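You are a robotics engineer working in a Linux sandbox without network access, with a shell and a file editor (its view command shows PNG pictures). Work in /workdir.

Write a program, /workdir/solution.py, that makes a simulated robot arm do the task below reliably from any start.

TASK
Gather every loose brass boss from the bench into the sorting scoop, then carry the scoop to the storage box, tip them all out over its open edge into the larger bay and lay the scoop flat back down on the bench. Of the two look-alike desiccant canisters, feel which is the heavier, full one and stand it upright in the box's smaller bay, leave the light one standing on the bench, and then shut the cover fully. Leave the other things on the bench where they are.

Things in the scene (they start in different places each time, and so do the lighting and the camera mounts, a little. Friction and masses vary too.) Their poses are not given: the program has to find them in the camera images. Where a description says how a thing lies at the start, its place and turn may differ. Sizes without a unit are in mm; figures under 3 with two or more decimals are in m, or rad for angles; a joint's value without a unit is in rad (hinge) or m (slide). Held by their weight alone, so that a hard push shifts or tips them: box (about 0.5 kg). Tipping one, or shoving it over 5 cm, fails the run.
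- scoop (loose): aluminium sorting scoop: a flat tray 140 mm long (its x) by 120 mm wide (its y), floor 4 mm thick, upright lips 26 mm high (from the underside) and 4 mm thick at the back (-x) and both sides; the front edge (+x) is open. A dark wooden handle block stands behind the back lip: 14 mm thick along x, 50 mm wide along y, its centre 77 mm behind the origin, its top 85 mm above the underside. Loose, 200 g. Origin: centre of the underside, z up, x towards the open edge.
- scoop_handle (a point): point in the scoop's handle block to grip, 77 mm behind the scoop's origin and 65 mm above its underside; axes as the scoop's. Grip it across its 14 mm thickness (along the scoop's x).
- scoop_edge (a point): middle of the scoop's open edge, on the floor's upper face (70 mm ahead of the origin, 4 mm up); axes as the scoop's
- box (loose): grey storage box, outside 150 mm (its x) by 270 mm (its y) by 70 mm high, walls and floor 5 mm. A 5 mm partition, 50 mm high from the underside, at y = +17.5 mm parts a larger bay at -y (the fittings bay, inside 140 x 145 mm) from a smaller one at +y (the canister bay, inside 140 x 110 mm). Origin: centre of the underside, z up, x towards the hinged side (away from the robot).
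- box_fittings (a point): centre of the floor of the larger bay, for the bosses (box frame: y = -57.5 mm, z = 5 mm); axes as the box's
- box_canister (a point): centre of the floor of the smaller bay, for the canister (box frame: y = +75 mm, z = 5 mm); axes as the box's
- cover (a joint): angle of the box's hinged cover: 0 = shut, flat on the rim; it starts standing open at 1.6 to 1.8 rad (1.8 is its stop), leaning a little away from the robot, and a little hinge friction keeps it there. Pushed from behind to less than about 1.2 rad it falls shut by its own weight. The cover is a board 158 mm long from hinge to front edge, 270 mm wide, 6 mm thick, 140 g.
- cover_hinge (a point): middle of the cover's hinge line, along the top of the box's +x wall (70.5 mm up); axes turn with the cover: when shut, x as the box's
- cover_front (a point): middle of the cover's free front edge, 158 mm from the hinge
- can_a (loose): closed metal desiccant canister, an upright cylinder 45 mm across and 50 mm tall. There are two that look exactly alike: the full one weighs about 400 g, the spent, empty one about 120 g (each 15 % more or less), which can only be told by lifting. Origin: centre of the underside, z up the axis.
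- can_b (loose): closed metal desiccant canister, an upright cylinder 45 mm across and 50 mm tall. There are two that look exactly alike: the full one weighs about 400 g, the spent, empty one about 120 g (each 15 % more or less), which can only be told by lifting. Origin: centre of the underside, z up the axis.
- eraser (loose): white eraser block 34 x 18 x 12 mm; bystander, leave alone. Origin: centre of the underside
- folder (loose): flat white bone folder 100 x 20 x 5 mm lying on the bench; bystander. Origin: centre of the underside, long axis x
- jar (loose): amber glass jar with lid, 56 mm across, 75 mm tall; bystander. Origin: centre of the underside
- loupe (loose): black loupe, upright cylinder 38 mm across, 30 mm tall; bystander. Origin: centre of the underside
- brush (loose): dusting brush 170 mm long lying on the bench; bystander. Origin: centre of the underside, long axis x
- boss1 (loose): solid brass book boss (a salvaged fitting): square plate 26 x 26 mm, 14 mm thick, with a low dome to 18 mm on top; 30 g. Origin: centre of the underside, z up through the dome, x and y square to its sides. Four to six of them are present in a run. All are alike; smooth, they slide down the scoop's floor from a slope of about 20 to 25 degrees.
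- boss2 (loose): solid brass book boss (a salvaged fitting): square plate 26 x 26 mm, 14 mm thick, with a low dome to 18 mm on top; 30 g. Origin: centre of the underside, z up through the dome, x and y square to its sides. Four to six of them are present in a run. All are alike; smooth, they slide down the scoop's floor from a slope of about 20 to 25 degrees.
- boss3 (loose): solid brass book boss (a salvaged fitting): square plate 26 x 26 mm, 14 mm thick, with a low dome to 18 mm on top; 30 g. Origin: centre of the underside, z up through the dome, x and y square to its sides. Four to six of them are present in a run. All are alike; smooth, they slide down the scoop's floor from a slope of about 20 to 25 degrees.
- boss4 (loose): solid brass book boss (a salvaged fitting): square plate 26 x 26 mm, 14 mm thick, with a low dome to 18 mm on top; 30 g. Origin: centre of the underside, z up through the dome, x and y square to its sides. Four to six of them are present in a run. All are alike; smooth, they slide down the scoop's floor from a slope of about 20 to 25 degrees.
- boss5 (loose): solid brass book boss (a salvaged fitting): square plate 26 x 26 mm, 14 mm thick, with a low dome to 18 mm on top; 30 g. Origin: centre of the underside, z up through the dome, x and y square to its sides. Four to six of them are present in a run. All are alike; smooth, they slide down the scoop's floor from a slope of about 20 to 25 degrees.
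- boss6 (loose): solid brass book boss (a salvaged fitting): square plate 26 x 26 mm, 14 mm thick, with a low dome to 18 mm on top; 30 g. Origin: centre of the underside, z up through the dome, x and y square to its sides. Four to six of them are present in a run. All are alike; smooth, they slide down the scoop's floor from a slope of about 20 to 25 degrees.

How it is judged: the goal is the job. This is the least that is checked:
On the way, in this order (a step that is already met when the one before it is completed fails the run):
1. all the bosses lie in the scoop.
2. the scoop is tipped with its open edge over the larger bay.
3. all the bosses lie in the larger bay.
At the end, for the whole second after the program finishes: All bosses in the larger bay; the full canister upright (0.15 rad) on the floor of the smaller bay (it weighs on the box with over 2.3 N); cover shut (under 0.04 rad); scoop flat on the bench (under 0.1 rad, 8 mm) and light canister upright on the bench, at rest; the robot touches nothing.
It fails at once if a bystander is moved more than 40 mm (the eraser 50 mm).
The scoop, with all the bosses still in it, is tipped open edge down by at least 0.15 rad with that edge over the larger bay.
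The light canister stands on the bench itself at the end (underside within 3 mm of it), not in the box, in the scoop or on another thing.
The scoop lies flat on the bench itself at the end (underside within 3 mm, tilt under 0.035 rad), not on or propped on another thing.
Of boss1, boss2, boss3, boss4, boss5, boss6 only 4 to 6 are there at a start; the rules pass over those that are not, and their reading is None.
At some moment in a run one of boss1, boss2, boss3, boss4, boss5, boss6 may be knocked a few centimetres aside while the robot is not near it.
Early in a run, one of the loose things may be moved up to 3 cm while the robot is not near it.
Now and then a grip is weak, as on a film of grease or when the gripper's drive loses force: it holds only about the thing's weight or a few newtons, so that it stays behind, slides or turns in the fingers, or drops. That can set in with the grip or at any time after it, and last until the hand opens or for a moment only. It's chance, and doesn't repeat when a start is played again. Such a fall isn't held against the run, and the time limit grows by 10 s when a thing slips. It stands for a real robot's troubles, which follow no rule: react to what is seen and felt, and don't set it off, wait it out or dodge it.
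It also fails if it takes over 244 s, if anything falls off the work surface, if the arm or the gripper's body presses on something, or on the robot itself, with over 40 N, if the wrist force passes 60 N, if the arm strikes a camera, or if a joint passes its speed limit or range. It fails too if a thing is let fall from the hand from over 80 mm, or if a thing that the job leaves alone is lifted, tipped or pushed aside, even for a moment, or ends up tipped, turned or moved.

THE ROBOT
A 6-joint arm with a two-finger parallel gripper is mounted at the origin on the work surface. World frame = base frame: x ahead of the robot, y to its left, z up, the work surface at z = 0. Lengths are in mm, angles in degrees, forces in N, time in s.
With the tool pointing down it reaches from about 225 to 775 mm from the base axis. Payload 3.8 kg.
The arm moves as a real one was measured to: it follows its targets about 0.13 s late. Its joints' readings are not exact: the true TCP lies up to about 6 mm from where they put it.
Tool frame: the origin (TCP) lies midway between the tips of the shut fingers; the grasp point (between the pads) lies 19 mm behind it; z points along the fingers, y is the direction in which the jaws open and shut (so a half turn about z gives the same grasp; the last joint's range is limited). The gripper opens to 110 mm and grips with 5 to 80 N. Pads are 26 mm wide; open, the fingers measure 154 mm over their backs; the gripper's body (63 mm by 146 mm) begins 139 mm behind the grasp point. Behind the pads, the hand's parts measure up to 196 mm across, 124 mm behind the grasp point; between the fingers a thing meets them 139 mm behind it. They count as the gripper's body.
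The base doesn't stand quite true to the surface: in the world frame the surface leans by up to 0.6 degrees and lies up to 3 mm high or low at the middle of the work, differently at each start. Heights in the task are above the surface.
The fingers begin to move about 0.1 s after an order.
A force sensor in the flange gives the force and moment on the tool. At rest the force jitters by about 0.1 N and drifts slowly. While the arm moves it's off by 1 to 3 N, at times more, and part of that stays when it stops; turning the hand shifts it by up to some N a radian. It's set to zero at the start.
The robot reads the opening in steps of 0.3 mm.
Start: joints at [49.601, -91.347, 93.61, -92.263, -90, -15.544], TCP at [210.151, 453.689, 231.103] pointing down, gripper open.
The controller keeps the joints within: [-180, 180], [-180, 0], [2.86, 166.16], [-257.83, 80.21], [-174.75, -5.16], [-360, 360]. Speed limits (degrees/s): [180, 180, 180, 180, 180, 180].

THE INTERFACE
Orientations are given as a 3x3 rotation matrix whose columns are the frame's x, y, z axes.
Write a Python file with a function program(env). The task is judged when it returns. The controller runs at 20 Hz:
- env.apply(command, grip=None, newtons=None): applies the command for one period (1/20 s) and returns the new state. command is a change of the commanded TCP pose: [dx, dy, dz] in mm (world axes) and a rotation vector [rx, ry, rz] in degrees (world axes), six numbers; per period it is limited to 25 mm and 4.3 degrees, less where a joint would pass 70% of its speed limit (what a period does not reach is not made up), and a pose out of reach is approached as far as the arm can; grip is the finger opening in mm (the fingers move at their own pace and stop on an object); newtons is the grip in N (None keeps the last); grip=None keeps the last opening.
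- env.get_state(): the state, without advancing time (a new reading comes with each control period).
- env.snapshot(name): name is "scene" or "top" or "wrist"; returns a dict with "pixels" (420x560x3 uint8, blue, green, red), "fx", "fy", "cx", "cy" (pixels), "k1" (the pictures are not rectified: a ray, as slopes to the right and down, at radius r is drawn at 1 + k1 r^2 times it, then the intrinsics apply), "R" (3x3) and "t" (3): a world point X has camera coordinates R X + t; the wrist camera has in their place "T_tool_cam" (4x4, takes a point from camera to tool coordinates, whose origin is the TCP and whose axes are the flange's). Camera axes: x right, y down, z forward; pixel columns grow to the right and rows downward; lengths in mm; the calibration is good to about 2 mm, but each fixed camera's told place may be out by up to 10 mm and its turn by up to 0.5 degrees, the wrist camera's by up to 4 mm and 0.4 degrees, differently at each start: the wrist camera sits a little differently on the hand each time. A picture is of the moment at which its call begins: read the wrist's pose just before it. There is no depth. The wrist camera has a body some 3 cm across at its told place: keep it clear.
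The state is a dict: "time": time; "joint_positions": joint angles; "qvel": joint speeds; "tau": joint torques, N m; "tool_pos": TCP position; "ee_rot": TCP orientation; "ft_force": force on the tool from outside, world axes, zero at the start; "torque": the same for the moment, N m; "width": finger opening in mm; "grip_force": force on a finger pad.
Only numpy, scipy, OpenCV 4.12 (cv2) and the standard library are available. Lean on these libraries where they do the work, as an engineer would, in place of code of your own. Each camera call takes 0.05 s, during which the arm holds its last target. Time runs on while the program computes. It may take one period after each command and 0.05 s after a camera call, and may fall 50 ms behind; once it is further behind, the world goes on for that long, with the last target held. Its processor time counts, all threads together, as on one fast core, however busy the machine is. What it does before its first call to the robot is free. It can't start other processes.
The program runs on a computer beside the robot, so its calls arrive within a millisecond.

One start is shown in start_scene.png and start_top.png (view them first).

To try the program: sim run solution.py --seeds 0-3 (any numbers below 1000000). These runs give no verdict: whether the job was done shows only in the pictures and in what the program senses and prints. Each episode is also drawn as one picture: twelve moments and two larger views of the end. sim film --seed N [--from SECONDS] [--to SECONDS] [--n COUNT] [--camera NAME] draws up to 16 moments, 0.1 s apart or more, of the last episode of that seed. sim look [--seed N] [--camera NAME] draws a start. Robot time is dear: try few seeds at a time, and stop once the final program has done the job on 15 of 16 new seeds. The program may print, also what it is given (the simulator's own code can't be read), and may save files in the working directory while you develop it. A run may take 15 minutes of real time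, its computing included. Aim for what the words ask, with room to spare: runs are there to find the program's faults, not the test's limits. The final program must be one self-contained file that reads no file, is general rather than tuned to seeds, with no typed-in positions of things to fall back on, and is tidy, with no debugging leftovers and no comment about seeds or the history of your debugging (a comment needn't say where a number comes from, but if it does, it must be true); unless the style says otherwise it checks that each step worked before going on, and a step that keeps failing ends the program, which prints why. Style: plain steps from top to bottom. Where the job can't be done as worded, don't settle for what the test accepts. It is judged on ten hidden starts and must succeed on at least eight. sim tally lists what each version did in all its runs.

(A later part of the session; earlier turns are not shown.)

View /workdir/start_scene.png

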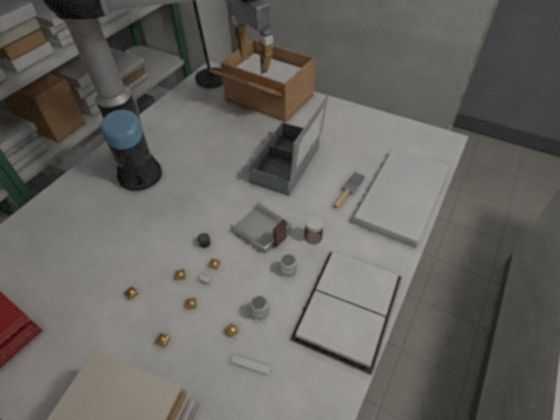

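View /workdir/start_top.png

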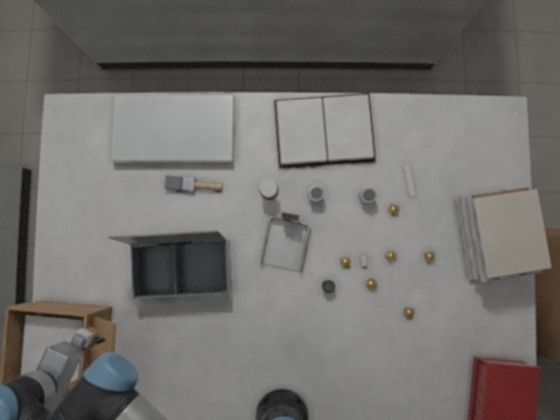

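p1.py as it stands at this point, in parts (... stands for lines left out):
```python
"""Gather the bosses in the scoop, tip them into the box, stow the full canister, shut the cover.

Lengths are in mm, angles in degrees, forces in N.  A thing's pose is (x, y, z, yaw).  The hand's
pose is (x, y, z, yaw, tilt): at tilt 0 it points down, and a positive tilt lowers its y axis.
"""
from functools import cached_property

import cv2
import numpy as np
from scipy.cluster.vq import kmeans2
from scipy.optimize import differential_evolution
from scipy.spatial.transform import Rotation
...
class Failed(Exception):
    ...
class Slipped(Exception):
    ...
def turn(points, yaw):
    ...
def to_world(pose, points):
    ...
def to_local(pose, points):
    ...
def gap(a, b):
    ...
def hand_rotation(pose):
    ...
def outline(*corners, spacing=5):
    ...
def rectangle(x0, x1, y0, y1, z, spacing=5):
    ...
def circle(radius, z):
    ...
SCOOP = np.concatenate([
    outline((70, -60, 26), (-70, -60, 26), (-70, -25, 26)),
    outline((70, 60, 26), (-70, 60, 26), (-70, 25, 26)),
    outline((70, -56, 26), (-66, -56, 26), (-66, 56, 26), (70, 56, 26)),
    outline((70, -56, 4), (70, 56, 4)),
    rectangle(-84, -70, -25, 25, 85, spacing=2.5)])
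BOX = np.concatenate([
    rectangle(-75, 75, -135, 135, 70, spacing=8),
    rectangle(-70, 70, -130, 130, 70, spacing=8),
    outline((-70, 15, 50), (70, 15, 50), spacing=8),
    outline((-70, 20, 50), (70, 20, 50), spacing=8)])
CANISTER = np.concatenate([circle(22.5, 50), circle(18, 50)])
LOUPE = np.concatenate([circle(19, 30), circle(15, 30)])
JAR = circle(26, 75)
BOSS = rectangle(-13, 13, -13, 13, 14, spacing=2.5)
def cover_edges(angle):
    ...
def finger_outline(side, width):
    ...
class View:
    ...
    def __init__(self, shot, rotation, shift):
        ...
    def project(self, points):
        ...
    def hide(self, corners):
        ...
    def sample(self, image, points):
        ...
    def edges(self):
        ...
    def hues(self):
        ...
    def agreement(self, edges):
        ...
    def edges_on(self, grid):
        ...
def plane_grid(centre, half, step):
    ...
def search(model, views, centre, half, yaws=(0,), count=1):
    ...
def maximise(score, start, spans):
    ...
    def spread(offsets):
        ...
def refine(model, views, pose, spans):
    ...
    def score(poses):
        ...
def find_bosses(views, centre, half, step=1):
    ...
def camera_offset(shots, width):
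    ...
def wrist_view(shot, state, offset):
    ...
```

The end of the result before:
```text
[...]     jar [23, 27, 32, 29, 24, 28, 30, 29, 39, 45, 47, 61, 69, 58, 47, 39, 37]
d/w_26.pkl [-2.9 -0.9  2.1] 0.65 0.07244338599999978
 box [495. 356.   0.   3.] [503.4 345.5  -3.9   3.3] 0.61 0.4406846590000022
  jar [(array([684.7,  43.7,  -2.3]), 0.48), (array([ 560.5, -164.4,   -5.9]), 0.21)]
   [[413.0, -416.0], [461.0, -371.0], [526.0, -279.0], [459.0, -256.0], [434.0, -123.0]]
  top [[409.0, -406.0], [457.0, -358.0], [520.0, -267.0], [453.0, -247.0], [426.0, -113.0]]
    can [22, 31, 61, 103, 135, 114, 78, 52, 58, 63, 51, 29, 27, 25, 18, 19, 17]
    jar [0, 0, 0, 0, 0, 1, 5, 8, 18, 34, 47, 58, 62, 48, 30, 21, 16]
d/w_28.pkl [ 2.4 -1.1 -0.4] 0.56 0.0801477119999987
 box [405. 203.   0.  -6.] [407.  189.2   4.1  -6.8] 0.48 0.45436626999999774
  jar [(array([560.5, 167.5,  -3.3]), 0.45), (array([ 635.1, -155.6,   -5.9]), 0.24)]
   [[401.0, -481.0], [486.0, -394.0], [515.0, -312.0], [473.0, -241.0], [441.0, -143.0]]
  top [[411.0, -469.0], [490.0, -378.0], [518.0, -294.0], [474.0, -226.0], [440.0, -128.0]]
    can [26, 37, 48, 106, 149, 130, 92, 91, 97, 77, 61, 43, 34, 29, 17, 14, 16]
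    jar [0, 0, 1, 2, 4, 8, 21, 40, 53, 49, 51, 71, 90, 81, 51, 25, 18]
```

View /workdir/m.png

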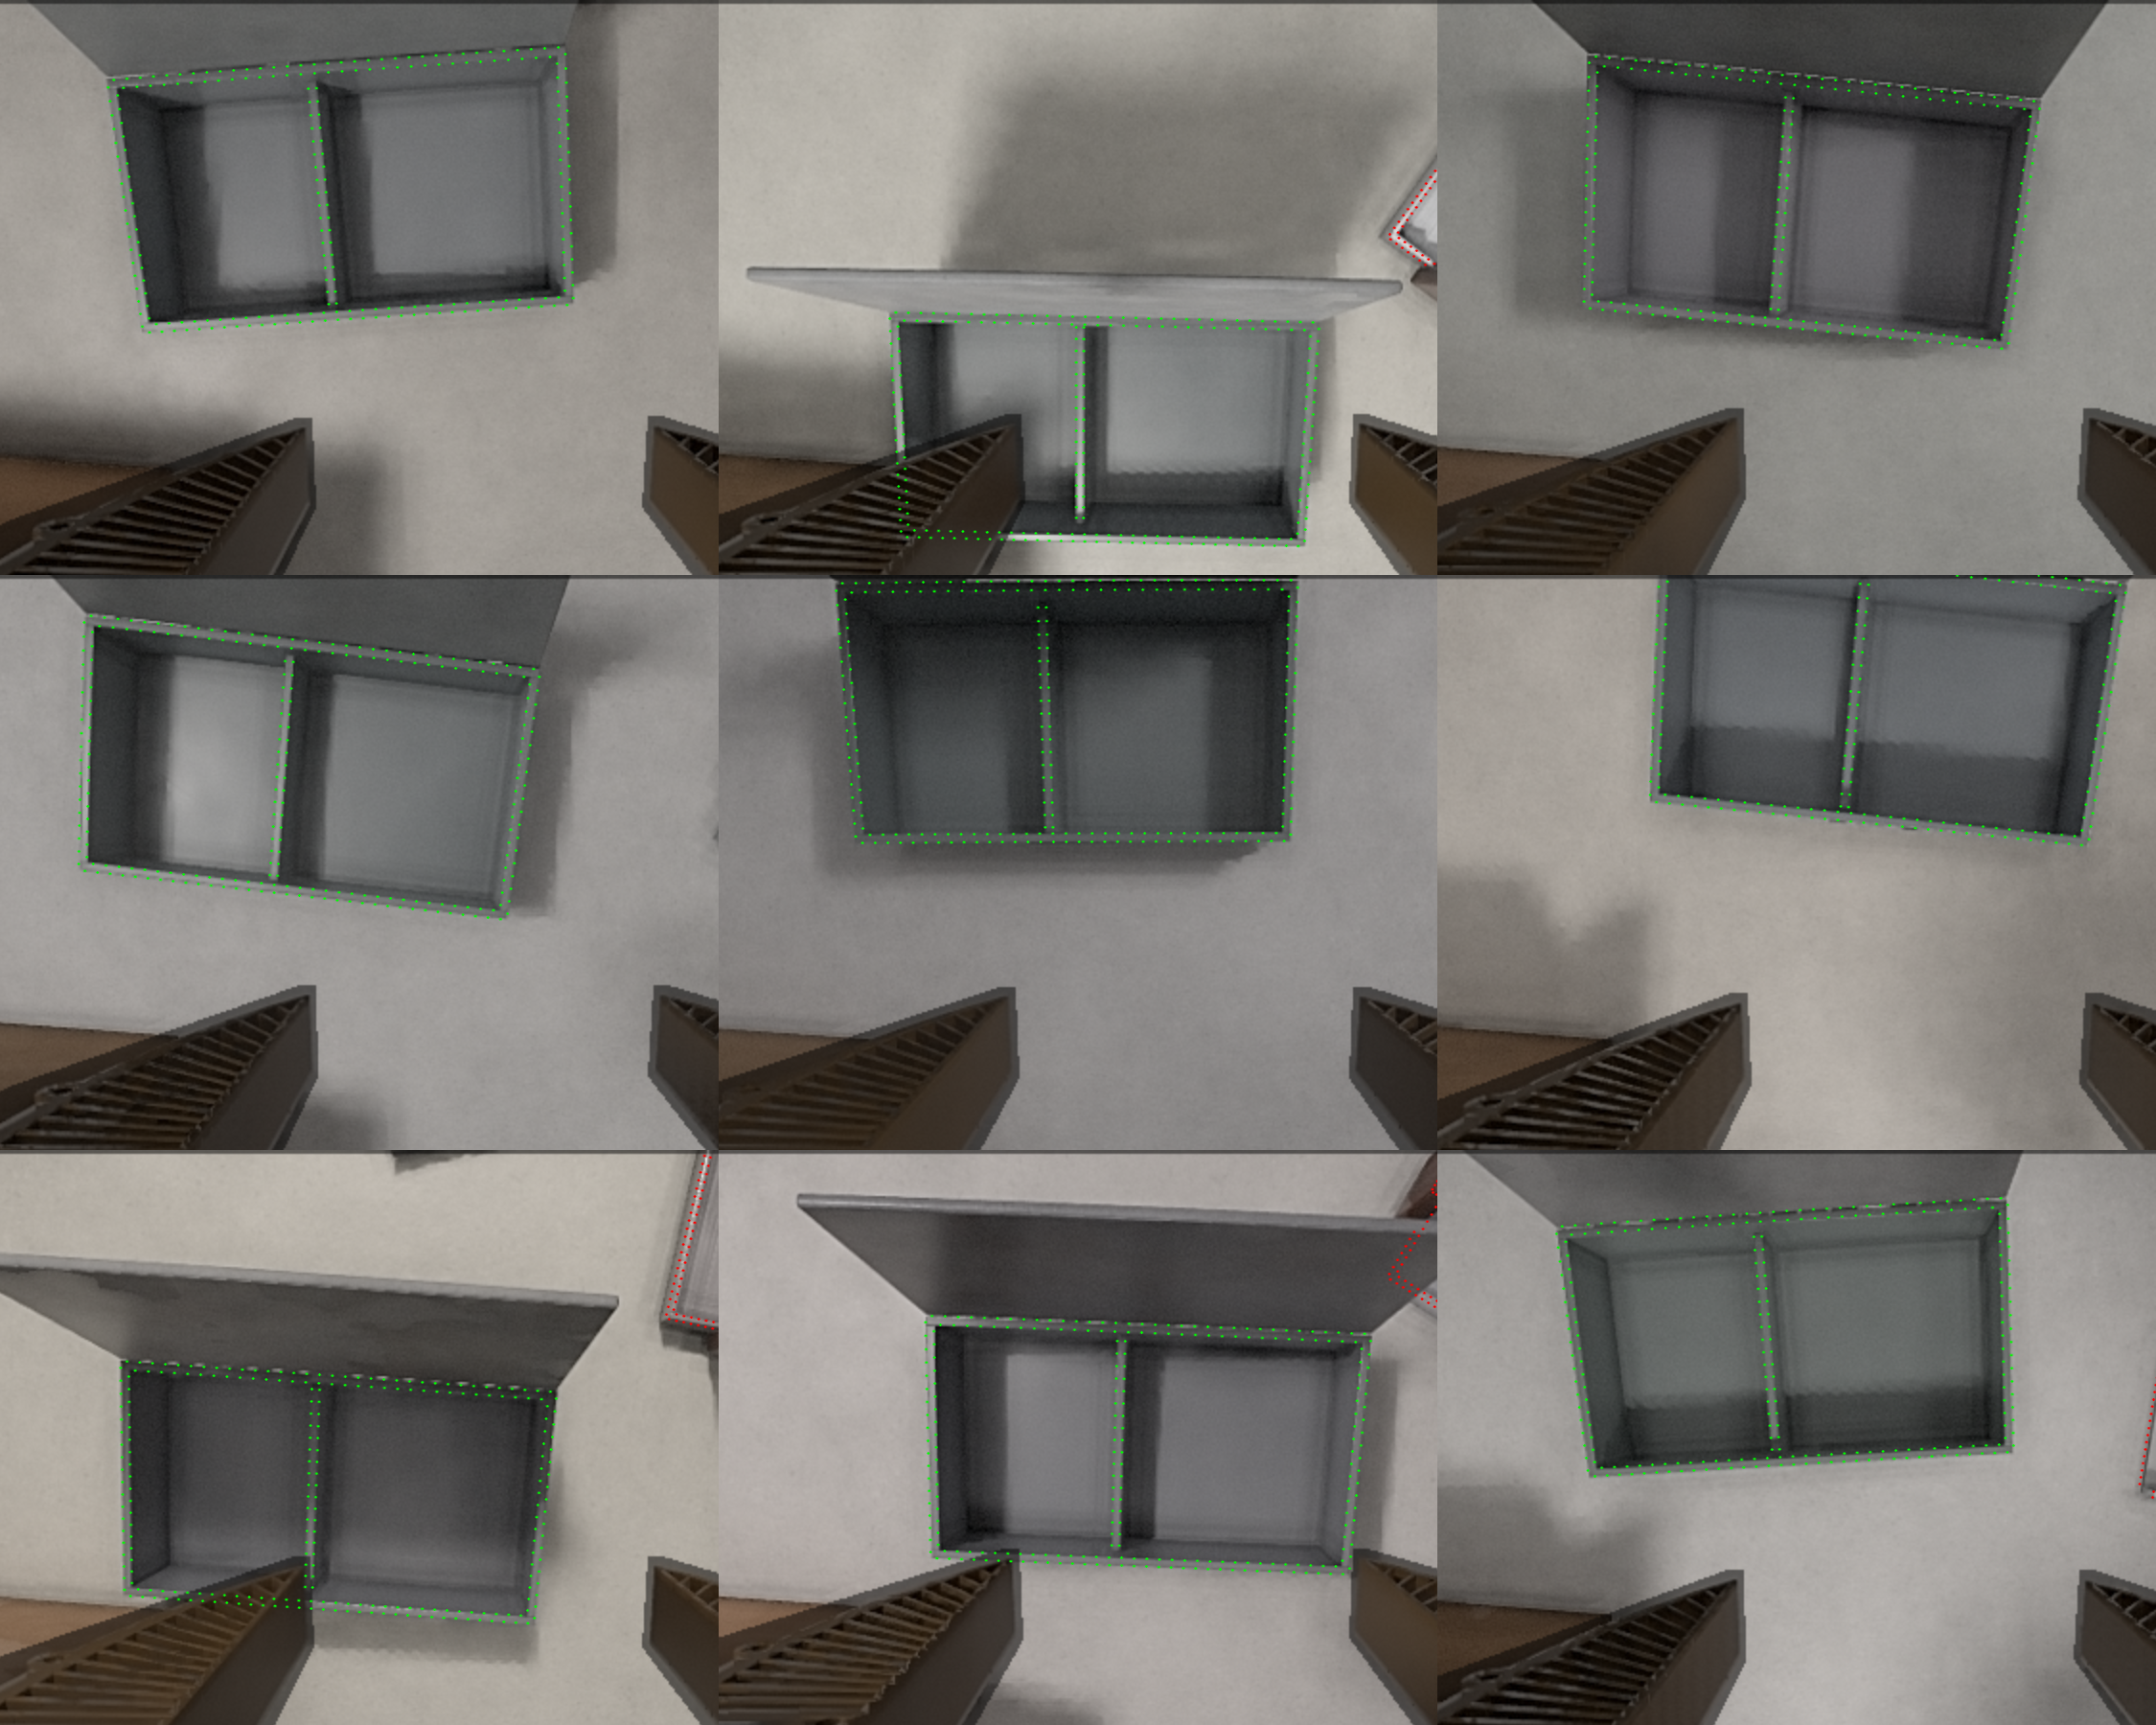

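```bash
cd /workdir; cat > p2.py <<'E'


# ------------------------------------------------------------------------------------ moving

PERIOD = 0.05
CLEAR = 90          # height at which a carried thing passes over everything but the open cover
HOVER = 105         # height of the fingertips between picks
HIGH = 265          # height at which the fingertips pass over the open cover
NO_LOAD = (0, 0, 0, 0)      # a load reaches +-x, from y to y, and down from the fingertips


def clearance(pose, width, points, load=NO_LOAD):
    """Room between world points and the hand (fingers, body, camera, load) pointing down at pose."""
    x, y, h = to_local(pose, points).T
    y = -y
    half_x = np.where(h > 110, 32, 13)
    half_y = np.maximum(width / 2 + np.interp(h, [0, 100], [3, 43]), 73 * (h > 152))
    hand = np.max([abs(x) - half_x, abs(y) - half_y, -h], 0)
    camera = np.max([abs(x + 50) - 35, abs(y - 10) - 20, 198 - h], 0)
    held = np.max([abs(x) - load[0], load[1] - y, y - load[2], -h - load[3]], 0)
    return min(hand.min(), camera.min(), held.min())


def duration(a, b, speed):
    """Time for an eased move from a to b whose speed peaks at no more than speed."""
    distance, angle = np.linalg.norm(b[:3] - a[:3]), np.linalg.norm(b[3:] - a[3:])
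    swing = np.degrees(np.arctan2(b[1], b[0]) - np.arctan2(a[1], a[0]))
    roll = abs(b[3] - a[3] - swing)
    return max(np.pi / 2 * max(distance / speed, angle / 80, roll / 110), np.sqrt(distance / 250), 0.15)


class Robot:
    """The arm, its gripper and its wrist camera."""

    def __init__(self, env):
        self.env = env
        self.state = env.get_state()
        axes = self.state["ee_rot"]
        self.pose = np.r_[self.state["tool_pos"], np.degrees(np.arctan2(axes[1, 0], axes[0, 0])), 0]
        self.opening = self.state["width"]
        self.held_width = None
        self.camera_offset = np.zeros(3)

    def step(self, pose, **grip):
        """Command one period; raises Slipped if the fingers' width shows that the hold is lost."""
        spin = (hand_rotation(pose) * hand_rotation(self.pose).inv()).as_rotvec(degrees=True)
        self.state = self.env.apply(np.r_[pose[:3] - self.pose[:3], spin], **grip)
        self.pose = np.array(pose, float)
        if self.held_width is not None and abs(self.state["width"] - self.held_width) > 4:
            self.held_width = None
            raise Slipped("it left the fingers")

    def wait(self, seconds):
        """Stand still; returns the mean upward force on the tool."""
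        forces = []
        for _ in range(round(seconds / PERIOD)):
            self.step(self.pose)
            forces.append(self.state["ft_force"][2])
        return np.mean(forces)

    def move(self, goal, speed=400, seconds=0):
        start, goal = self.pose, np.array(goal, float)
        count = int(np.ceil(max(seconds, duration(start, goal, speed)) / PERIOD))
        for share in 0.5 - 0.5 * np.cos(np.linspace(0, np.pi, count + 1)[1:]):
            self.step(start + share * (goal - start))

    def move_z(self, z, speed=400):
        self.move(np.r_[self.pose[:2], z, self.pose[3:]], speed)

    def settle(self):
        """Let the arm catch up, and make good any part of a move that the controller cut off."""
        self.wait(0.25)
        for _ in range(10):
            if np.abs(self.state["qvel"]).max() < 0.8:
                break
            self.wait(PERIOD)
        goal = self.pose
        lag = (Rotation.from_matrix(self.state["ee_rot"]) * hand_rotation(goal).inv()).as_rotvec(degrees=True)
        if np.linalg.norm(self.state["tool_pos"] - goal[:3]) > 2 or abs(lag[2]) > 1:
            self.pose = np.r_[self.state["tool_pos"], goal[3] + lag[2], goal[4]]
            self.move(goal)
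            self.wait(0.3)

    def yaws(self, yaw, symmetry):
        """The hand's yaws equal to yaw up to symmetry and within the last joint's range, nearest first."""
        options = yaw % symmetry + symmetry * np.arange(-720 // symmetry, 360 // symmetry)
        options = options[abs(options + 180) < 270]
        return options[np.argsort(abs(options - self.pose[3]))]

    def travel(self, goal, cover, load=NO_LOAD, speed=400):
        """Rise clear of the bench and go to goal by the quickest route that misses the cover."""
        goal = np.array(goal, float)
        if self.pose[2] < HOVER - 8:
            self.move_z(HOVER, speed)
        start, width = self.pose, max(self.opening, self.state["width"])
        top = max(HIGH + load[3], start[2], goal[2])
        routes = [[start, goal],
                  [start, np.r_[goal[:2], start[2], goal[3:]], goal],
                  [start, np.r_[start[:2], goal[2], start[3:]], goal]]
        for dx, dy, yaw in product((0, -70, -140), (0, -80), (start[3], goal[3])):
            routes.append([start, np.r_[min(start[0], goal[0]) + dx, min(start[1], goal[1]) + dy,
                                        max(start[2], goal[2]), yaw, goal[4]], goal])
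        routes.sort(key=lambda route: sum(duration(a, b, speed) for a, b in pairwise(route)))
        wanted = min(20, *(clearance(end, width, cover, load) - 1 for end in (start, goal)))
        for route in routes:
            poses = np.concatenate([np.linspace(a, b, 25) for a, b in pairwise(route)])
            if all(np.hypot(*p[:2]) > 200 and clearance(p, width, cover, load) >= wanted for p in poses):
                break
        else:
            route = [start, np.r_[start[:2], top, start[3:]], np.r_[goal[:2], top, goal[3:]], goal]
        for pose in route[1:]:
            self.move(pose, speed)

    def touch_down(self, expected, doubt):
        """Lower until the hand or its load meets something near height expected; returns the height, or None."""
        self.move_z(min(self.pose[2], expected + doubt), 250)
        self.wait(0.15)
        forces = [self.wait(0.1)]
        while self.pose[2] > expected - doubt - 4:
            self.step(self.pose - [0, 0, 0.55, 0, 0])
            forces.append(self.state["ft_force"][2])
            if forces[-1] - np.median(forces[-12:-1]) > 4.5:
                height = self.state["tool_pos"][2] + 0.2
                self.step(np.r_[self.pose[:2], height, self.pose[3:]])
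                return height
        return None

    def open(self, width, wait=True):
        self.held_width, self.opening = None, width
        self.step(self.pose, grip=width, newtons=20)
        for _ in range(40 * wait):
            if abs(self.state["width"] - width) < 1:
                break
            self.step(self.pose)

    def grip(self, newtons, least, most):
        """Shut the fingers; raises Slipped unless they stop on a thing from least to most wide."""
        self.opening = 0
        self.step(self.pose, grip=0, newtons=newtons)
        widths = []
        while len(widths) < 8 or (np.ptp(widths[-4:]) > 0.4 and len(widths) < 40):
            self.step(self.pose)
            widths.append(self.state["width"])
        if not least <= widths[-1] <= most:
            raise Slipped(f"the fingers stopped at {widths[-1]:.0f} mm")
        self.held_width = widths[-1]

    def picture(self):
        """A wrist picture at rest, and the state in which it was taken."""
        self.settle()
        state = self.env.get_state()
        return self.env.snapshot("wrist"), state

    def look(self):
        return wrist_view(*self.picture(), self.camera_offset)

    def look_from_top(self):
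        shot = self.env.snapshot("top")
        return View(shot, shot["R"], shot["t"])


def camera_over(point, height, yaw, ahead=60):
    """The hand's pose that shows point clear of the fingers; at the default the camera is right above it."""
    return np.r_[point[:2] + turn([ahead, 0, 0], yaw)[:2], height, yaw, 0]


# ----------------------------------------------------------------------------------- the bench

WORK_CENTRE, WORK_HALF = np.array([480.0, 0, 0]), (280, 550)    # the part of the bench within reach
SWEEP = [(590, -20), (590, -310), (380, -320), (380, -20)]      # camera stops that cover it beside the box


class Bench:
    """What is known of the bench and of the things on it."""

    def __init__(self):
        self.box = self.scoop = None
        self.canisters, self.bystanders = [], []
        self.loose, self.scooped = [], []       # bosses: on the bench; in the scoop, in its frame
        self.touches = []

    def height(self, point):
        """The surface's height at point and a bound on its error, from a plane through the touches."""
        def terms(p):
            return np.array([1, *(p[:2] - WORK_CENTRE[:2])])
        rows = np.array([terms(t) for t in self.touches]).reshape(-1, 3)
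        noise = 0.7
        spread = np.linalg.inv(np.diag([4.0 ** -2, 0.008 ** -2, 0.008 ** -2]) + rows.T @ rows / noise ** 2)
        plane = spread @ rows.T @ np.array([t[2] for t in self.touches]) / noise ** 2
        return terms(point) @ plane, 2 + 2.2 * np.sqrt(terms(point) @ spread @ terms(point))

    def on_surface(self, pose):
        return np.r_[pose[:2], self.height(pose)[0], pose[3:]]

    def cover(self):
        """Points that fill the space where the open cover may stand."""
        angle, r, y = np.meshgrid([1.58, 1.83], np.linspace(0, 160, 9), np.linspace(-135, 135, 15))
        local = np.stack([75 - r * np.cos(angle), y, 70.5 + r * np.sin(angle)], -1)
        return to_world(self.box, local.reshape(-1, 3))

    def obstacles(self, but=None):
        """Points on the upper edges of every tall thing except the one at pose but."""
        things = [(BOX, self.box), (SCOOP, self.scoop), *self.bystanders]
        things += [(CANISTER, pose) for pose in self.canisters]
        return np.concatenate([self.cover()] + [to_world(pose, model[:, 0])
                                                for model, pose in things if pose is not but])

    def in_scoop(self, boss):
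        x, y, _ = to_local(self.scoop, boss)
        return abs(x) < 68 and abs(y) < 56

    def in_box(self, thing, margin=0):
        x, y, _ = to_local(self.box, thing)
        return abs(x) < 75 + margin and abs(y) < 135 + margin

    def note_scooped(self, bosses):
        self.scooped = [np.r_[to_local(self.scoop, boss)[:2], 4, boss[3] - self.scoop[3]]
                        for boss in bosses if self.in_scoop(boss)]


def locate(model, view, guess, reach, turns=0, rise=0):
    """The pose of a thing that was last at guess, and the score of the fit."""
    yaws = guess[3] + np.arange(-turns, turns + 1, 3.0)
    start, = search(model, [view], guess, reach, yaws)
    return refine(model, [view], start, (5, 5, rise, 3 * bool(turns)))


def locate_box(bench, view):
    box, score = locate(BOX, view, bench.box, 45, turns=15, rise=7)
    if score < 0.3:
        raise Failed("the open box is not where it was")
    bench.box = box


def look_at_box(robot, bench):
    robot.travel(camera_over(bench.box, HIGH, robot.yaws(bench.box[3], 180)[0]), bench.cover())
    view = robot.look()
    locate_box(bench, view)
    return view


def sweep(robot, bench):
    """Pictures from above the box and the rest of the bench."""
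    yaw = robot.yaws(180, 360)[0]
    robot.open(110, wait=False)
    pictures = []
    for point in [bench.box, *SWEEP]:
        robot.travel(camera_over(np.array(point), 300, yaw), bench.cover())
        pictures.append(robot.picture())
    return pictures


def read_bench(robot, bench, pictures):
    """Find the scoop, the canisters, the tall bystanders and the bosses in the pictures of a sweep."""
    views = [wrist_view(*picture, robot.camera_offset) for picture in pictures]
    locate_box(bench, views[0])
    centre = bench.on_surface(WORK_CENTRE)

    start, = search(SCOOP, views, centre, WORK_HALF, np.arange(0, 360, 5.0))
    bench.scoop, score = refine(SCOOP, views, start, (5, 5, 8, 4))
    if score < 0.5:
        raise Failed("the scoop is not to be seen lying flat")

    taken = []

    def cylinders(model, count):
        poses = [pose for pose in search(model, views, centre, WORK_HALF, count=6)
                 if all(gap(pose, other) > 35 for other in taken)][:count]
        taken.extend(poses)
        return [refine(model, views, pose, (4, 4, 6, 0))[0] for pose in poses]

    loupes = cylinders(LOUPE, 1)
    bench.canisters = cylinders(CANISTER, 2)
    bench.bystanders = [(LOUPE, pose) for pose in loupes] + [(JAR, pose) for pose in cylinders(JAR, 1)]

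    bosses = find_bosses(views, centre, WORK_HALF, step=2)
    bench.note_scooped(bosses)
    bench.loose = [boss for boss in bosses if not bench.in_scoop(boss) and not bench.in_box(boss)]


def survey(robot, bench):
    """Calibrate the wrist camera and find everything; returns the number of bosses."""
    top = robot.look_from_top()
    bench.box, = search(BOX, [top], WORK_CENTRE, WORK_HALF, np.arange(-45, 46, 3.0))
    pictures = sweep(robot, bench)
    robot.camera_offset, score = camera_offset([shot for shot, _ in pictures], robot.state["width"])
    if score < 0.3:
        raise Failed("the fingertips are not to be seen in the wrist camera")
    read_bench(robot, bench, pictures)
    return max(len(bench.loose), len(find_bosses([top], WORK_CENTRE, WORK_HALF, step=2)))


# ---------------------------------------------------------------------------------- the bosses

BOSS_OPENING, BOSS_RELEASE = 40, 31
BOSS_TIP = 2        # height of the fingertips above a held boss's underside


def boss_grasp_yaw(robot, bench, view, boss):
    """The yaw, square to the boss, that leaves the fingers most room for the least turn."""
    strength = np.linalg.norm(view.edges, axis=-1)
    x, y = np.meshgrid(np.arange(-17, 18, 2), np.r_[-37:-18:2, 19:38:2])
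    under_fingers = np.stack([x, y, np.full(x.shape, 8)], -1)
    obstacles = bench.obstacles()

    def cost(yaw):
        pose = np.r_[boss[:3], yaw]
        clutter = np.mean(view.sample(strength, to_world(pose, under_fingers)) > 0.4)
        tightness = max(0, 8 - clearance(pose, BOSS_OPENING, obstacles))
        return 40 * clutter + tightness + abs(yaw - robot.pose[3]) / 90

    return min(robot.yaws(boss[3], 90)[:4], key=cost)


def pick_boss(robot, bench, expected):
    """Pick up the loose boss nearest to expected; False if none lies there."""
    robot.open(BOSS_OPENING, wait=False)
    robot.travel(camera_over(expected, HOVER, robot.yaws(expected[3], 90)[0], ahead=35), bench.cover())
    view = robot.look()
    near = [boss for boss in find_bosses([view], bench.on_surface(expected), 85)
            if gap(boss, expected) < 65 and not bench.in_scoop(boss)]
    if not near:
        return False
    boss = min(near, key=lambda boss: gap(boss, expected))
    if gap(boss, expected) > 15:
        robot.travel(camera_over(boss, HOVER, robot.yaws(boss[3], 90)[0], ahead=35), bench.cover())
        view = robot.look()
        boss = min(find_bosses([view], boss, 50), key=lambda other: gap(other, boss), default=boss)
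    boss, _ = refine(BOSS, [view], boss, (2, 2, 0, 8))
    bench.canisters = [canister_seen(view, canister) for canister in bench.canisters]

    robot.travel([*boss[:2], HOVER, boss_grasp_yaw(robot, bench, view, boss), 0], bench.cover())
    surface = robot.touch_down(*bench.height(boss))
    if surface is None:
        raise Failed("the fingers did not find the bench beside a boss")
    bench.touches.append(np.r_[boss[:2], surface])
    robot.move_z(surface + BOSS_TIP)
    robot.grip(20, 12, 38)
    robot.move_z(HOVER)
    return True


def canister_seen(view, canister):
    """The canister's pose, brought up to date if the view shows it."""
    if view.sample(view.usable, to_world(canister, CANISTER[None, :, 0])).mean() < 0.8:
        return canister
    pose, score = locate(CANISTER, view, canister, 33)
    return pose if score > 0.4 else canister


def free_place(robot, bench):
    """A free place for the held boss, as far back in the scoop as may be: (x, y, z, yaw) in its frame."""
    neighbours = [to_world(bench.scoop, to_world(boss, BOSS[:, 0])) for boss in bench.scooped]
    obstacles = np.concatenate([bench.obstacles(), *neighbours])
    obstacles = obstacles[np.linalg.norm(obstacles[:, :2] - bench.scoop[:2], axis=1) < 170]
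    for turned, margin in product((0, 90), (4, 1.5)):
        for x, y, yaw in product(range(-47, 46, 4), (24, -24, 36, -36, 12, -12, 0),
                                 robot.yaws(bench.scoop[3] + turned, 180)[:2]):
            pose = np.r_[to_world(bench.scoop, [x, y, 4 + BOSS_TIP]), yaw]
            if clearance(pose, BOSS_RELEASE, obstacles) >= margin:
                return np.array([x, y, 4, yaw - bench.scoop[3]])
    raise Failed("no free place is left in the scoop")


def place_boss(robot, bench):
    """Set the held boss down in the scoop."""
    def above(place):
        return np.r_[to_world(bench.scoop, place[:3])[:2], HOVER, place[3] + bench.scoop[3], 0]

    place = free_place(robot, bench)
    for _ in range(3):
        robot.travel(above(place), bench.cover())
        before = bench.scoop
        bench.scoop, score = locate(SCOOP, robot.look(), bench.on_surface(before), 42, turns=15)
        if score < 0.2:
            raise Failed("the scoop is not where it was")
        place = free_place(robot, bench)
        if gap(before, bench.scoop) < 6:
            break
    robot.travel(above(place), bench.cover())
    surface, doubt = bench.height(robot.pose)
    floor = robot.touch_down(surface + 4 + BOSS_TIP, doubt)
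    if floor is not None:
        bench.touches.append(np.r_[robot.pose[:2], floor - 4 - BOSS_TIP])
    robot.open(robot.state["width"] + BOSS_RELEASE - 26)
    bench.scooped.append(place)
    robot.move_z(HOVER)


def look_at_scoop(robot, bench):
    """Locate the scoop and the bosses in it."""
    robot.travel(camera_over(bench.scoop, 150, robot.yaws(bench.scoop[3] + 90, 90)[0]), bench.cover())
    view = robot.look()
    bench.scoop, score = locate(SCOOP, view, bench.on_surface(bench.scoop), 42, turns=15)
    if score < 0.25:
        raise Failed("the scoop is not where it was")
    bench.note_scooped(find_bosses([view], bench.scoop + [0, 0, 4, 0], 100))


def gather_bosses(robot, bench, count):
    """Put every loose boss in the scoop, and check that count of them lie there."""
    for _ in range(5):
        try:
            while bench.loose:
                bench.loose.sort(key=lambda boss: gap(boss, bench.scoop))
                if pick_boss(robot, bench, bench.loose.pop(0)):
                    place_boss(robot, bench)
        except Slipped as slip:
            print(f"boss lost: {slip}")
            robot.open(BOSS_OPENING, wait=robot.pose[2] < HOVER - 8)
        else:
            look_at_box(robot, bench)
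            look_at_scoop(robot, bench)
            if len(bench.scooped) >= count:
                return
        read_bench(robot, bench, sweep(robot, bench))
    raise Failed(f"only {len(bench.scooped)} of {count} bosses could be gathered")


# ----------------------------------------------------------------------------------- the scoop

class HeldScoop:
    """The scoop, gripped by its handle."""

    def __init__(self, robot, bench):
        self.robot, self.bench = robot, bench
        obstacles = bench.obstacles(but=bench.scoop)
        grasps = [np.r_[to_world(bench.scoop, [-77, 0, tip]), yaw, 0]
                  for tip in (44, 54, 64) for yaw in robot.yaws(bench.scoop[3] + 90, 180)[:2]]
        grasp = max(grasps, key=lambda pose: min(6, clearance(pose, 28, obstacles)))
        self.side = round(np.sin(np.radians(grasp[3] - bench.scoop[3])))    # 1 if the tool's y points ahead
        self.load = (62, *sorted((-8 * self.side, 150 * self.side)), grasp[2] - bench.scoop[2])

        robot.open(28, wait=False)
        robot.travel(np.r_[grasp[:2], HOVER, grasp[3:]], bench.cover())
        robot.move(grasp, 150)
        robot.wait(0.1)
        robot.grip(70, 10, 18)
        shot, self.grasp_state = robot.picture()
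        self.grasp = grasp
        view = wrist_view(shot, self.grasp_state, robot.camera_offset)
        self.pose, self.score = refine(SCOOP, [view], bench.scoop, (4, 4, 0, 4))

    def look(self):
        """A view in which the scoop still lies as it was gripped; raises Slipped if it doesn't."""
        view = wrist_view(self.robot.picture()[0], self.grasp_state, self.robot.camera_offset)
        pose, score = refine(SCOOP, [view], self.pose, (5, 5, 8, 3))
        if score < 0.55 * self.score or gap(pose, self.pose) > 3.5 or abs(pose[2] - self.pose[2]) > 6:
            raise Slipped("it shifted in the fingers")
        return view

    def bosses(self):
        """How many bosses lie in the scoop."""
        return sum(map(self.bench.in_scoop, find_bosses([self.look()], self.pose + [0, 0, 4, 0], 100)))

    def hand_at(self, edge, pitch, yaw):
        """The hand's pose, near yaw, that holds the open edge at a point of the box frame, pointing along y."""
        box = self.bench.box
        tip = to_local(self.pose, self.grasp) - [70, 0, 0]
        tip = Rotation.from_euler("ZY", [90, pitch], degrees=True).apply(tip)
        exact = box[3] + 90 + self.grasp[3] - self.pose[3]
        return np.r_[to_world(box, edge + tip), yaw + (exact - yaw + 180) % 360 - 180, self.side * pitch]

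    def pour(self):
        """Carry the scoop to the larger bay and tip it until it is empty."""
        robot, bench = self.robot, self.bench
        robot.move_z(self.grasp[2] + 10, 60)
        self.look()
        yaw = robot.yaws(bench.box[3] + 90 + self.grasp[3] - self.pose[3], 360)[0]

        def over_bay(pitch):
            """The edge dips into the bay while the underside stays clear of the end wall."""
            height = np.clip(80 - 40 * np.tan(np.radians(pitch)), 57, CLEAR + 10)
            return self.hand_at(np.array([0, -90, height]), pitch, yaw)

        level = self.hand_at(np.array([0, -90, CLEAR + 10]), -4, yaw)
        robot.move(np.r_[self.grasp[:2], level[2], self.grasp[3], level[4]], 200)
        robot.travel(level, bench.cover(), self.load, 300)
        self.look()
        robot.move(over_bay(14), 150)
        for steepest in (36, 44, 52):
            for pitch in np.arange(self.side * robot.pose[4], steepest, 0.65):
                robot.step(over_bay(pitch))
            robot.wait(0.4)
            if not self.bosses():
                break
        else:
            raise Failed("the bosses do not slide out of the scoop")
        robot.move(over_bay(20), 200)
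        robot.move(level, 200)

    def lay_down(self):
        """Lay the scoop where it was picked up."""
        robot, bench = self.robot, self.bench
        if gap(robot.pose, self.grasp) > 1:
            robot.travel(np.r_[self.grasp[:2], robot.pose[2], self.grasp[3:]], bench.cover(), self.load, 300)
        robot.touch_down(self.grasp[2], 4)
        robot.open(28)
        robot.move_z(HOVER)


def tip_bosses_into_box(robot, bench, count):
    gather_bosses(robot, bench, count)
    scoop = HeldScoop(robot, bench)
    scoop.pour()
    scoop.lay_down()


# ------------------------------------------------------------------------------- the canisters

CANISTER_OPENING = 58
CANISTER_TIP = 22           # height of the fingertips above a held canister's underside
CANISTER_LOAD = (23, -23, 23, CANISTER_TIP)
HEAVY = 2.4                 # N, between the empty canister's weight and the full one's


def look_at_canister(robot, bench, index):
    robot.open(CANISTER_OPENING, wait=False)
    robot.travel(camera_over(bench.canisters[index], 125, robot.pose[3], ahead=45), bench.cover())
    pose, score = locate(CANISTER, robot.look(), bench.on_surface(bench.canisters[index]), 36)
    if score < 0.3:
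        raise Failed("a canister is not where it was")
    bench.canisters[index] = pose


def lift_canister(robot, bench, index):
    """Grip a canister and lift it a little; returns its weight."""
    look_at_canister(robot, bench, index)
    canister = bench.canisters[index]
    obstacles = bench.obstacles(but=canister)
    grasps = [np.r_[canister[:3] + [0, 0, CANISTER_TIP], yaw, 0] for yaw in robot.yaws(robot.pose[3], 15)[:24]]
    grasp = max(grasps, key=lambda pose: min(10, clearance(pose, CANISTER_OPENING, obstacles)))
    robot.travel(np.r_[grasp[:2], HOVER, grasp[3:]], bench.cover())
    robot.move(grasp, 200)
    robot.wait(0.4)
    empty_handed = robot.wait(0.3)
    robot.grip(40, 41, 49)
    robot.move_z(grasp[2] + 10, 30)
    robot.wait(0.4)
    return empty_handed - robot.wait(0.4)


def set_canister_down(robot, floor, doubt):
    robot.touch_down(floor + CANISTER_TIP, doubt)
    robot.open(54)
    robot.move_z(HOVER + 10)


def stow_full_canister(robot, bench):
    look_at_box(robot, bench)
    weights = []
    for index in (0, 1):
        weights.append(lift_canister(robot, bench, index))
        if index == 0 or weights[1] < weights[0]:
            set_canister_down(robot, bench.canisters[index][2], 3)
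    print(f"the canisters weigh {weights[0]:.1f} N and {weights[1]:.1f} N")
    full = int(np.argmax(weights))
    if full == 0:
        lift_canister(robot, bench, 0)
    bay = to_world(bench.box, [-12, 73, 5])
    places = [np.r_[bay + [0, 0, CANISTER_TIP], yaw, 0] for yaw in robot.yaws(bench.box[3], 180)[:2]]
    place = max(places, key=lambda pose: min(15, clearance(pose, 54, bench.cover())))
    robot.move_z(bay[2] + CLEAR + CANISTER_TIP, 250)
    robot.travel(np.r_[place[:2], robot.pose[2], place[3:]], bench.cover(), CANISTER_LOAD, 300)
    robot.settle()
    set_canister_down(robot, bay[2], 7)
    view = look_at_box(robot, bench)
    pose, score = locate(CANISTER, view, np.r_[bay, 0], 30)
    if score < 0.3:
        raise Failed("the canister does not stand in its bay")


# ----------------------------------------------------------------------------------- the cover

def shut_cover(robot, bench):
    """Push the cover from behind until it falls shut, and check that it lies on the rim."""
    along = np.clip(to_local(bench.box, np.zeros(3))[1], -90, 90)
    yaw = robot.yaws(bench.box[3], 180)[0]
    robot.open(10, wait=False)
    for _ in range(3):
        for x, z, speed in ((145, 250, 300), (145, 195, 200), (-5, 195, 130), (-5, HIGH, 300)):
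            robot.move([*to_world(bench.box, [x, along, z]), yaw, 0], speed)
        robot.move(camera_over(bench.box, HIGH, yaw))
        angles = np.arange(0, 1.85, 0.02)
        scores = robot.look().agreement(to_world(bench.box, np.array([cover_edges(a) for a in angles])))
        if angles[scores.argmax()] < 0.1:
            return
    raise Failed("the cover does not shut")


def program(env):
    robot, bench = Robot(env), Bench()
    try:
        count = survey(robot, bench)
        tip_bosses_into_box(robot, bench, count)
        stow_full_canister(robot, bench)
        shut_cover(robot, bench)
        print(f"done: {count} bosses and the full canister are in the box, and the cover is shut")
    except (Failed, Slipped) as reason:
        print(f"stopped: {reason}")
E
sed -i 's/^from functools import cached_property/from functools import cached_property\nfrom itertools import pairwise, product/' p1.py
cat p1.py p2.py > solution.py; python3 --version
cat > dbg_tail.py <<'E'


# ---- development harness: logs calls, states and pictures
import pickle as _pk, functools as _ft, traceback as _tb, os as _os
_L=dict(states=[],shots=[],log=[]); _env=[None]
def _fmt(x):
    if isinstance(x,np.ndarray): return np.array2string(x.astype(float),precision=1,suppress_small=True) if x.size<8 else '*'
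    if isinstance(x,(float,np.floating)): return '%.2f'%x
    if isinstance(x,(tuple,list)): return '('+','.join(map(_fmt,x))+')'
    if isinstance(x,(int,bool,str,np.integer)) or x is None: return str(x)
    return '.'
def _wrap(f):
    @_ft.wraps(f)
    def g(*a,**k):
        t=lambda:_L['states'][-1][1]['time'] if _L['states'] else 0
        t0=t(); nm=f.__name__
        if nm in('locate','refine'): nm+=' '+[n for n in('SCOOP','BOX','CANISTER','LOUPE','JAR','BOSS','') if n=='' or globals()[n] is a[0]][0]
        try: r=f(*a,**k)
        except BaseException as e:
            _L['log'].append('%.1f-%.1f %s !! %r'%(t0,t(),nm,e)); raise
        _L['log'].append('%.1f-%.1f #%d %s %s -> %s'%(t0,t(),len(_L['shots'])-1,nm,_fmt(a[1:]) if nm in('touch_down','grip') else '',_fmt(r))); return r
    return g
for _n in 'refine find_bosses camera_offset survey pick_boss place_boss free_place boss_grasp_yaw gather_bosses lift_canister stow_full_canister shut_cover tip_bosses_into_box read_bench'.split():
    if _n in globals(): globals()[_n]=_wrap(globals()[_n])
for _c,_ns in((Robot,'touch_down grip'),(HeldScoop,'pour lay_down bosses look')):
    for _n in _ns.split():
        if hasattr(_c,_n): setattr(_c,_n,_wrap(getattr(_c,_n)))
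class _Env:
    def __init__(s,e): s.e=e
    def get_state(s): return s.e.get_state()
    def apply(s,c,**k):
        st=s.e.apply(c,**k); _L['states'].append((k,st)); return st
    def snapshot(s,n):
        st=s.e.get_state(); r=s.e.snapshot(n); _L['shots'].append((r,st)); return r
_program=program
def program(env):
    try: _program(_Env(env))
    except Exception: print(_tb.format_exc())
    finally:
        i=int(abs(_L['shots'][0][0]['t'][0])*1000); print('id',i)
        _pk.dump(_L,open('d/r_%d.pkl'%i,'wb')); open('d/r_%d.txt'%i,'w').write('\n'.join(_L['log'])+'\n')
E
cat > go.sh <<'E'
#!/bin/bash
cd /workdir; cat solution.py ${INJ:-} dbg_tail.py > dev.py; sim run dev.py --seeds $1 > out.txt; cat out.txt
awk '/^seed [0-9]+:/{s=$2; sub(":","",s)} /^ *id /{print s,$2}' out.txt | while read s i; do mv d/r_$i.pkl d/run$s.pkl; mv d/r_$i.txt d/run$s.txt; done
E
chmod +x go.sh; ./go.sh 0; cat d/run0.txt
```

```text
Python 3.13.15
seed 0: ran (57.1 s, 2.7 s of it while the program computed)
  peaks (forces smoothed over 0.04 s; joint_speed as a share of its limit): {'wrist_N': 31.59, 'joint_speed': 0.54}
  printed:
    stopped: the scoop is not where it was
    id 19371
seed 0 drawn, picture: /workdir/pics/film_20_0.png
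1 run
8.1-8.1 #5 refine   -> ([ 2.2 -1.2 -1.5  0. ],2.98)
8.1-8.1 #5 camera_offset  -> ([-2.2  1.2  1.5],0.60)
8.1-8.1 #5 refine BOX  -> ([500.2 351.5   3.3   3.7],0.56)
8.1-8.1 #5 refine SCOOP  -> ([562.4 -42.    1.6 119. ],1.55)
8.1-8.1 #5 refine LOUPE  -> ([ 369.5 -126.1    3.     0. ],1.80)
8.1-8.1 #5 refine CANISTER  -> ([ 599.  -192.4    2.5    0. ],1.29)
8.1-8.1 #5 refine CANISTER  -> ([ 528.1 -278.1    1.9    0. ],1.77)
8.1-8.1 #5 refine JAR  -> ([681.5  15.2   4.8   0. ],0.80)
8.1-8.1 #5 find_bosses  -> ([ 372. -403.    0.   90.],[ 456.9 -370.5    0.    76. ],[ 461.4 -292.1    0.    33.7],[ 441.6 -205.7    0.    51.3],[ 520.1 -207.2    0.    14. ])
8.1-8.1 #5 read_bench  -> None
8.1-8.1 #5 find_bosses  -> ([ 382. -399.    0.   90.],[ 469. -365.    0.   90.],[ 473. -285.    0.   45.],[ 451. -199.    0.   90.],[ 530. -200.    0.   90.])
0.0-8.1 #5 survey  -> 5
12.0-12.0 #6 find_bosses  -> ([ 448.1 -212.6    0.    14. ],[ 521.8 -206.8    0.    14. ])
12.0-12.0 #6 refine BOSS  -> ([ 523.2 -206.7    0.    13.9],0.49)
12.0-12.0 #6 refine CANISTER  -> ([ 600.  -192.9    2.5    0. ],0.52)
12.0-12.0 #6 refine CANISTER  -> ([ 530.2 -278.     1.9    0. ],0.57)
12.0-12.0 #6 boss_grasp_yaw  -> -76.07
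13.8-15.9 #6 touch_down (0.00,11.55) -> 1.10
16.0-16.5 #6 grip (20,12,38) -> None
8.1-17.1 #6 pick_boss  -> True
17.1-17.1 #6 free_place  -> [ -47.   24.    4. -180.]
18.1-18.1 #7 refine SCOOP  -> ([563.7 -42.6   1.  118.9],0.34)
18.1-18.1 #7 free_place  -> [ -47.   24.    4. -180.]
18.3-19.9 #7 touch_down (6.99,4.43) -> 5.48
17.1-20.8 #7 place_boss  -> None
22.0-22.0 #8 find_bosses  -> ([ 443.6 -207.4    0.9   53.1])
22.0-22.0 #8 refine BOSS  -> ([ 442.8 -205.7    0.9   54.6],0.55)
22.0-22.0 #8 boss_grasp_yaw  -> -35.43
22.4-23.9 #8 touch_down (0.87,4.03) -> 0.51
24.1-24.5 #8 grip (20,12,38) -> None
20.8-25.2 #8 pick_boss  -> True
25.2-25.2 #8 free_place  -> [ -47.  -24.    4. -180.]
26.4-26.4 #9 refine SCOOP  -> ([563.6 -42.2  -0.4 119.2],0.36)
26.4-26.4 #9 free_place  -> [ -47.  -24.    4. -180.]
26.6-27.9 #9 touch_down (5.72,3.67) -> 7.17
25.2-28.8 #9 place_boss  -> None
30.2-30.2 #10 find_bosses  -> ([ 463.6 -292.6    0.8   33.7])
30.2-30.2 #10 refine BOSS  -> ([ 463.1 -290.7    0.8   33.6],0.52)
30.2-30.2 #10 refine CANISTER  -> ([ 599.1 -193.9    2.5    0. ],0.44)
30.2-30.2 #10 refine CANISTER  -> ([ 530.3 -278.9    1.9    0. ],0.49)
30.2-30.2 #10 boss_grasp_yaw  -> 33.63
32.0-33.5 #10 touch_down (0.84,3.66) -> 0.14
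33.7-34.1 #10 grip (20,12,38) -> None
28.8-34.8 #10 pick_boss  -> True
34.8-34.8 #10 free_place  -> [ -15.   24.    4. -180.]
36.9-36.9 #11 refine SCOOP  -> ([563.7 -43.3   0.5 118.8],0.23)
36.9-36.9 #11 free_place  -> [ -15.   24.    4. -180.]
37.1-38.4 #11 touch_down (6.45,3.10) -> 7.26
34.8-39.3 #11 place_boss  -> None
41.0-41.0 #12 find_bosses  -> ([ 379.4 -402.     0.3   90. ],[ 459.5 -371.1    0.3   76. ])
41.0-41.0 #12 refine BOSS  -> ([ 458.5 -369.1    0.3   75.9],0.56)
41.0-41.0 #12 boss_grasp_yaw  -> -104.13
41.4-42.9 #12 touch_down (0.31,3.65) -> -0.33
43.1-43.5 #12 grip (20,12,38) -> None
39.3-44.2 #12 pick_boss  -> True
44.2-44.2 #12 free_place  -> [ -15.  -24.    4. -180.]
45.8-45.8 #13 refine SCOOP  -> ([563.6 -42.6   0.9 119. ],0.28)
45.8-45.8 #13 free_place  -> [ -15.  -24.    4. -180.]
46.0-47.7 #13 touch_down (6.88,2.96) -> 5.16
44.2-48.6 #13 place_boss  -> None
50.7-50.7 #14 find_bosses  -> ([ 373.5 -403.5    0.2   90. ])
50.7-50.7 #14 refine BOSS  -> ([ 373.3 -402.1    0.2   90. ],0.49)
50.7-50.7 #14 boss_grasp_yaw  -> -90.05
51.1-52.6 #14 touch_down (0.17,3.38) -> -0.31
52.7-53.2 #14 grip (20,12,38) -> None
48.6-53.8 #14 pick_boss  -> True
53.8-53.8 #14 free_place  -> [  17.   24.    4. -180.]
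55.7-55.7 #15 refine SCOOP  -> ([564.5 -42.7   0.5 119.1],0.17)
53.8-55.7 place_boss !! Failed('the scoop is not where it was')
8.1-55.7 gather_bosses !! Failed('the scoop is not where it was')
8.1-55.7 tip_bosses_into_box !! Failed('the scoop is not where it was')
```

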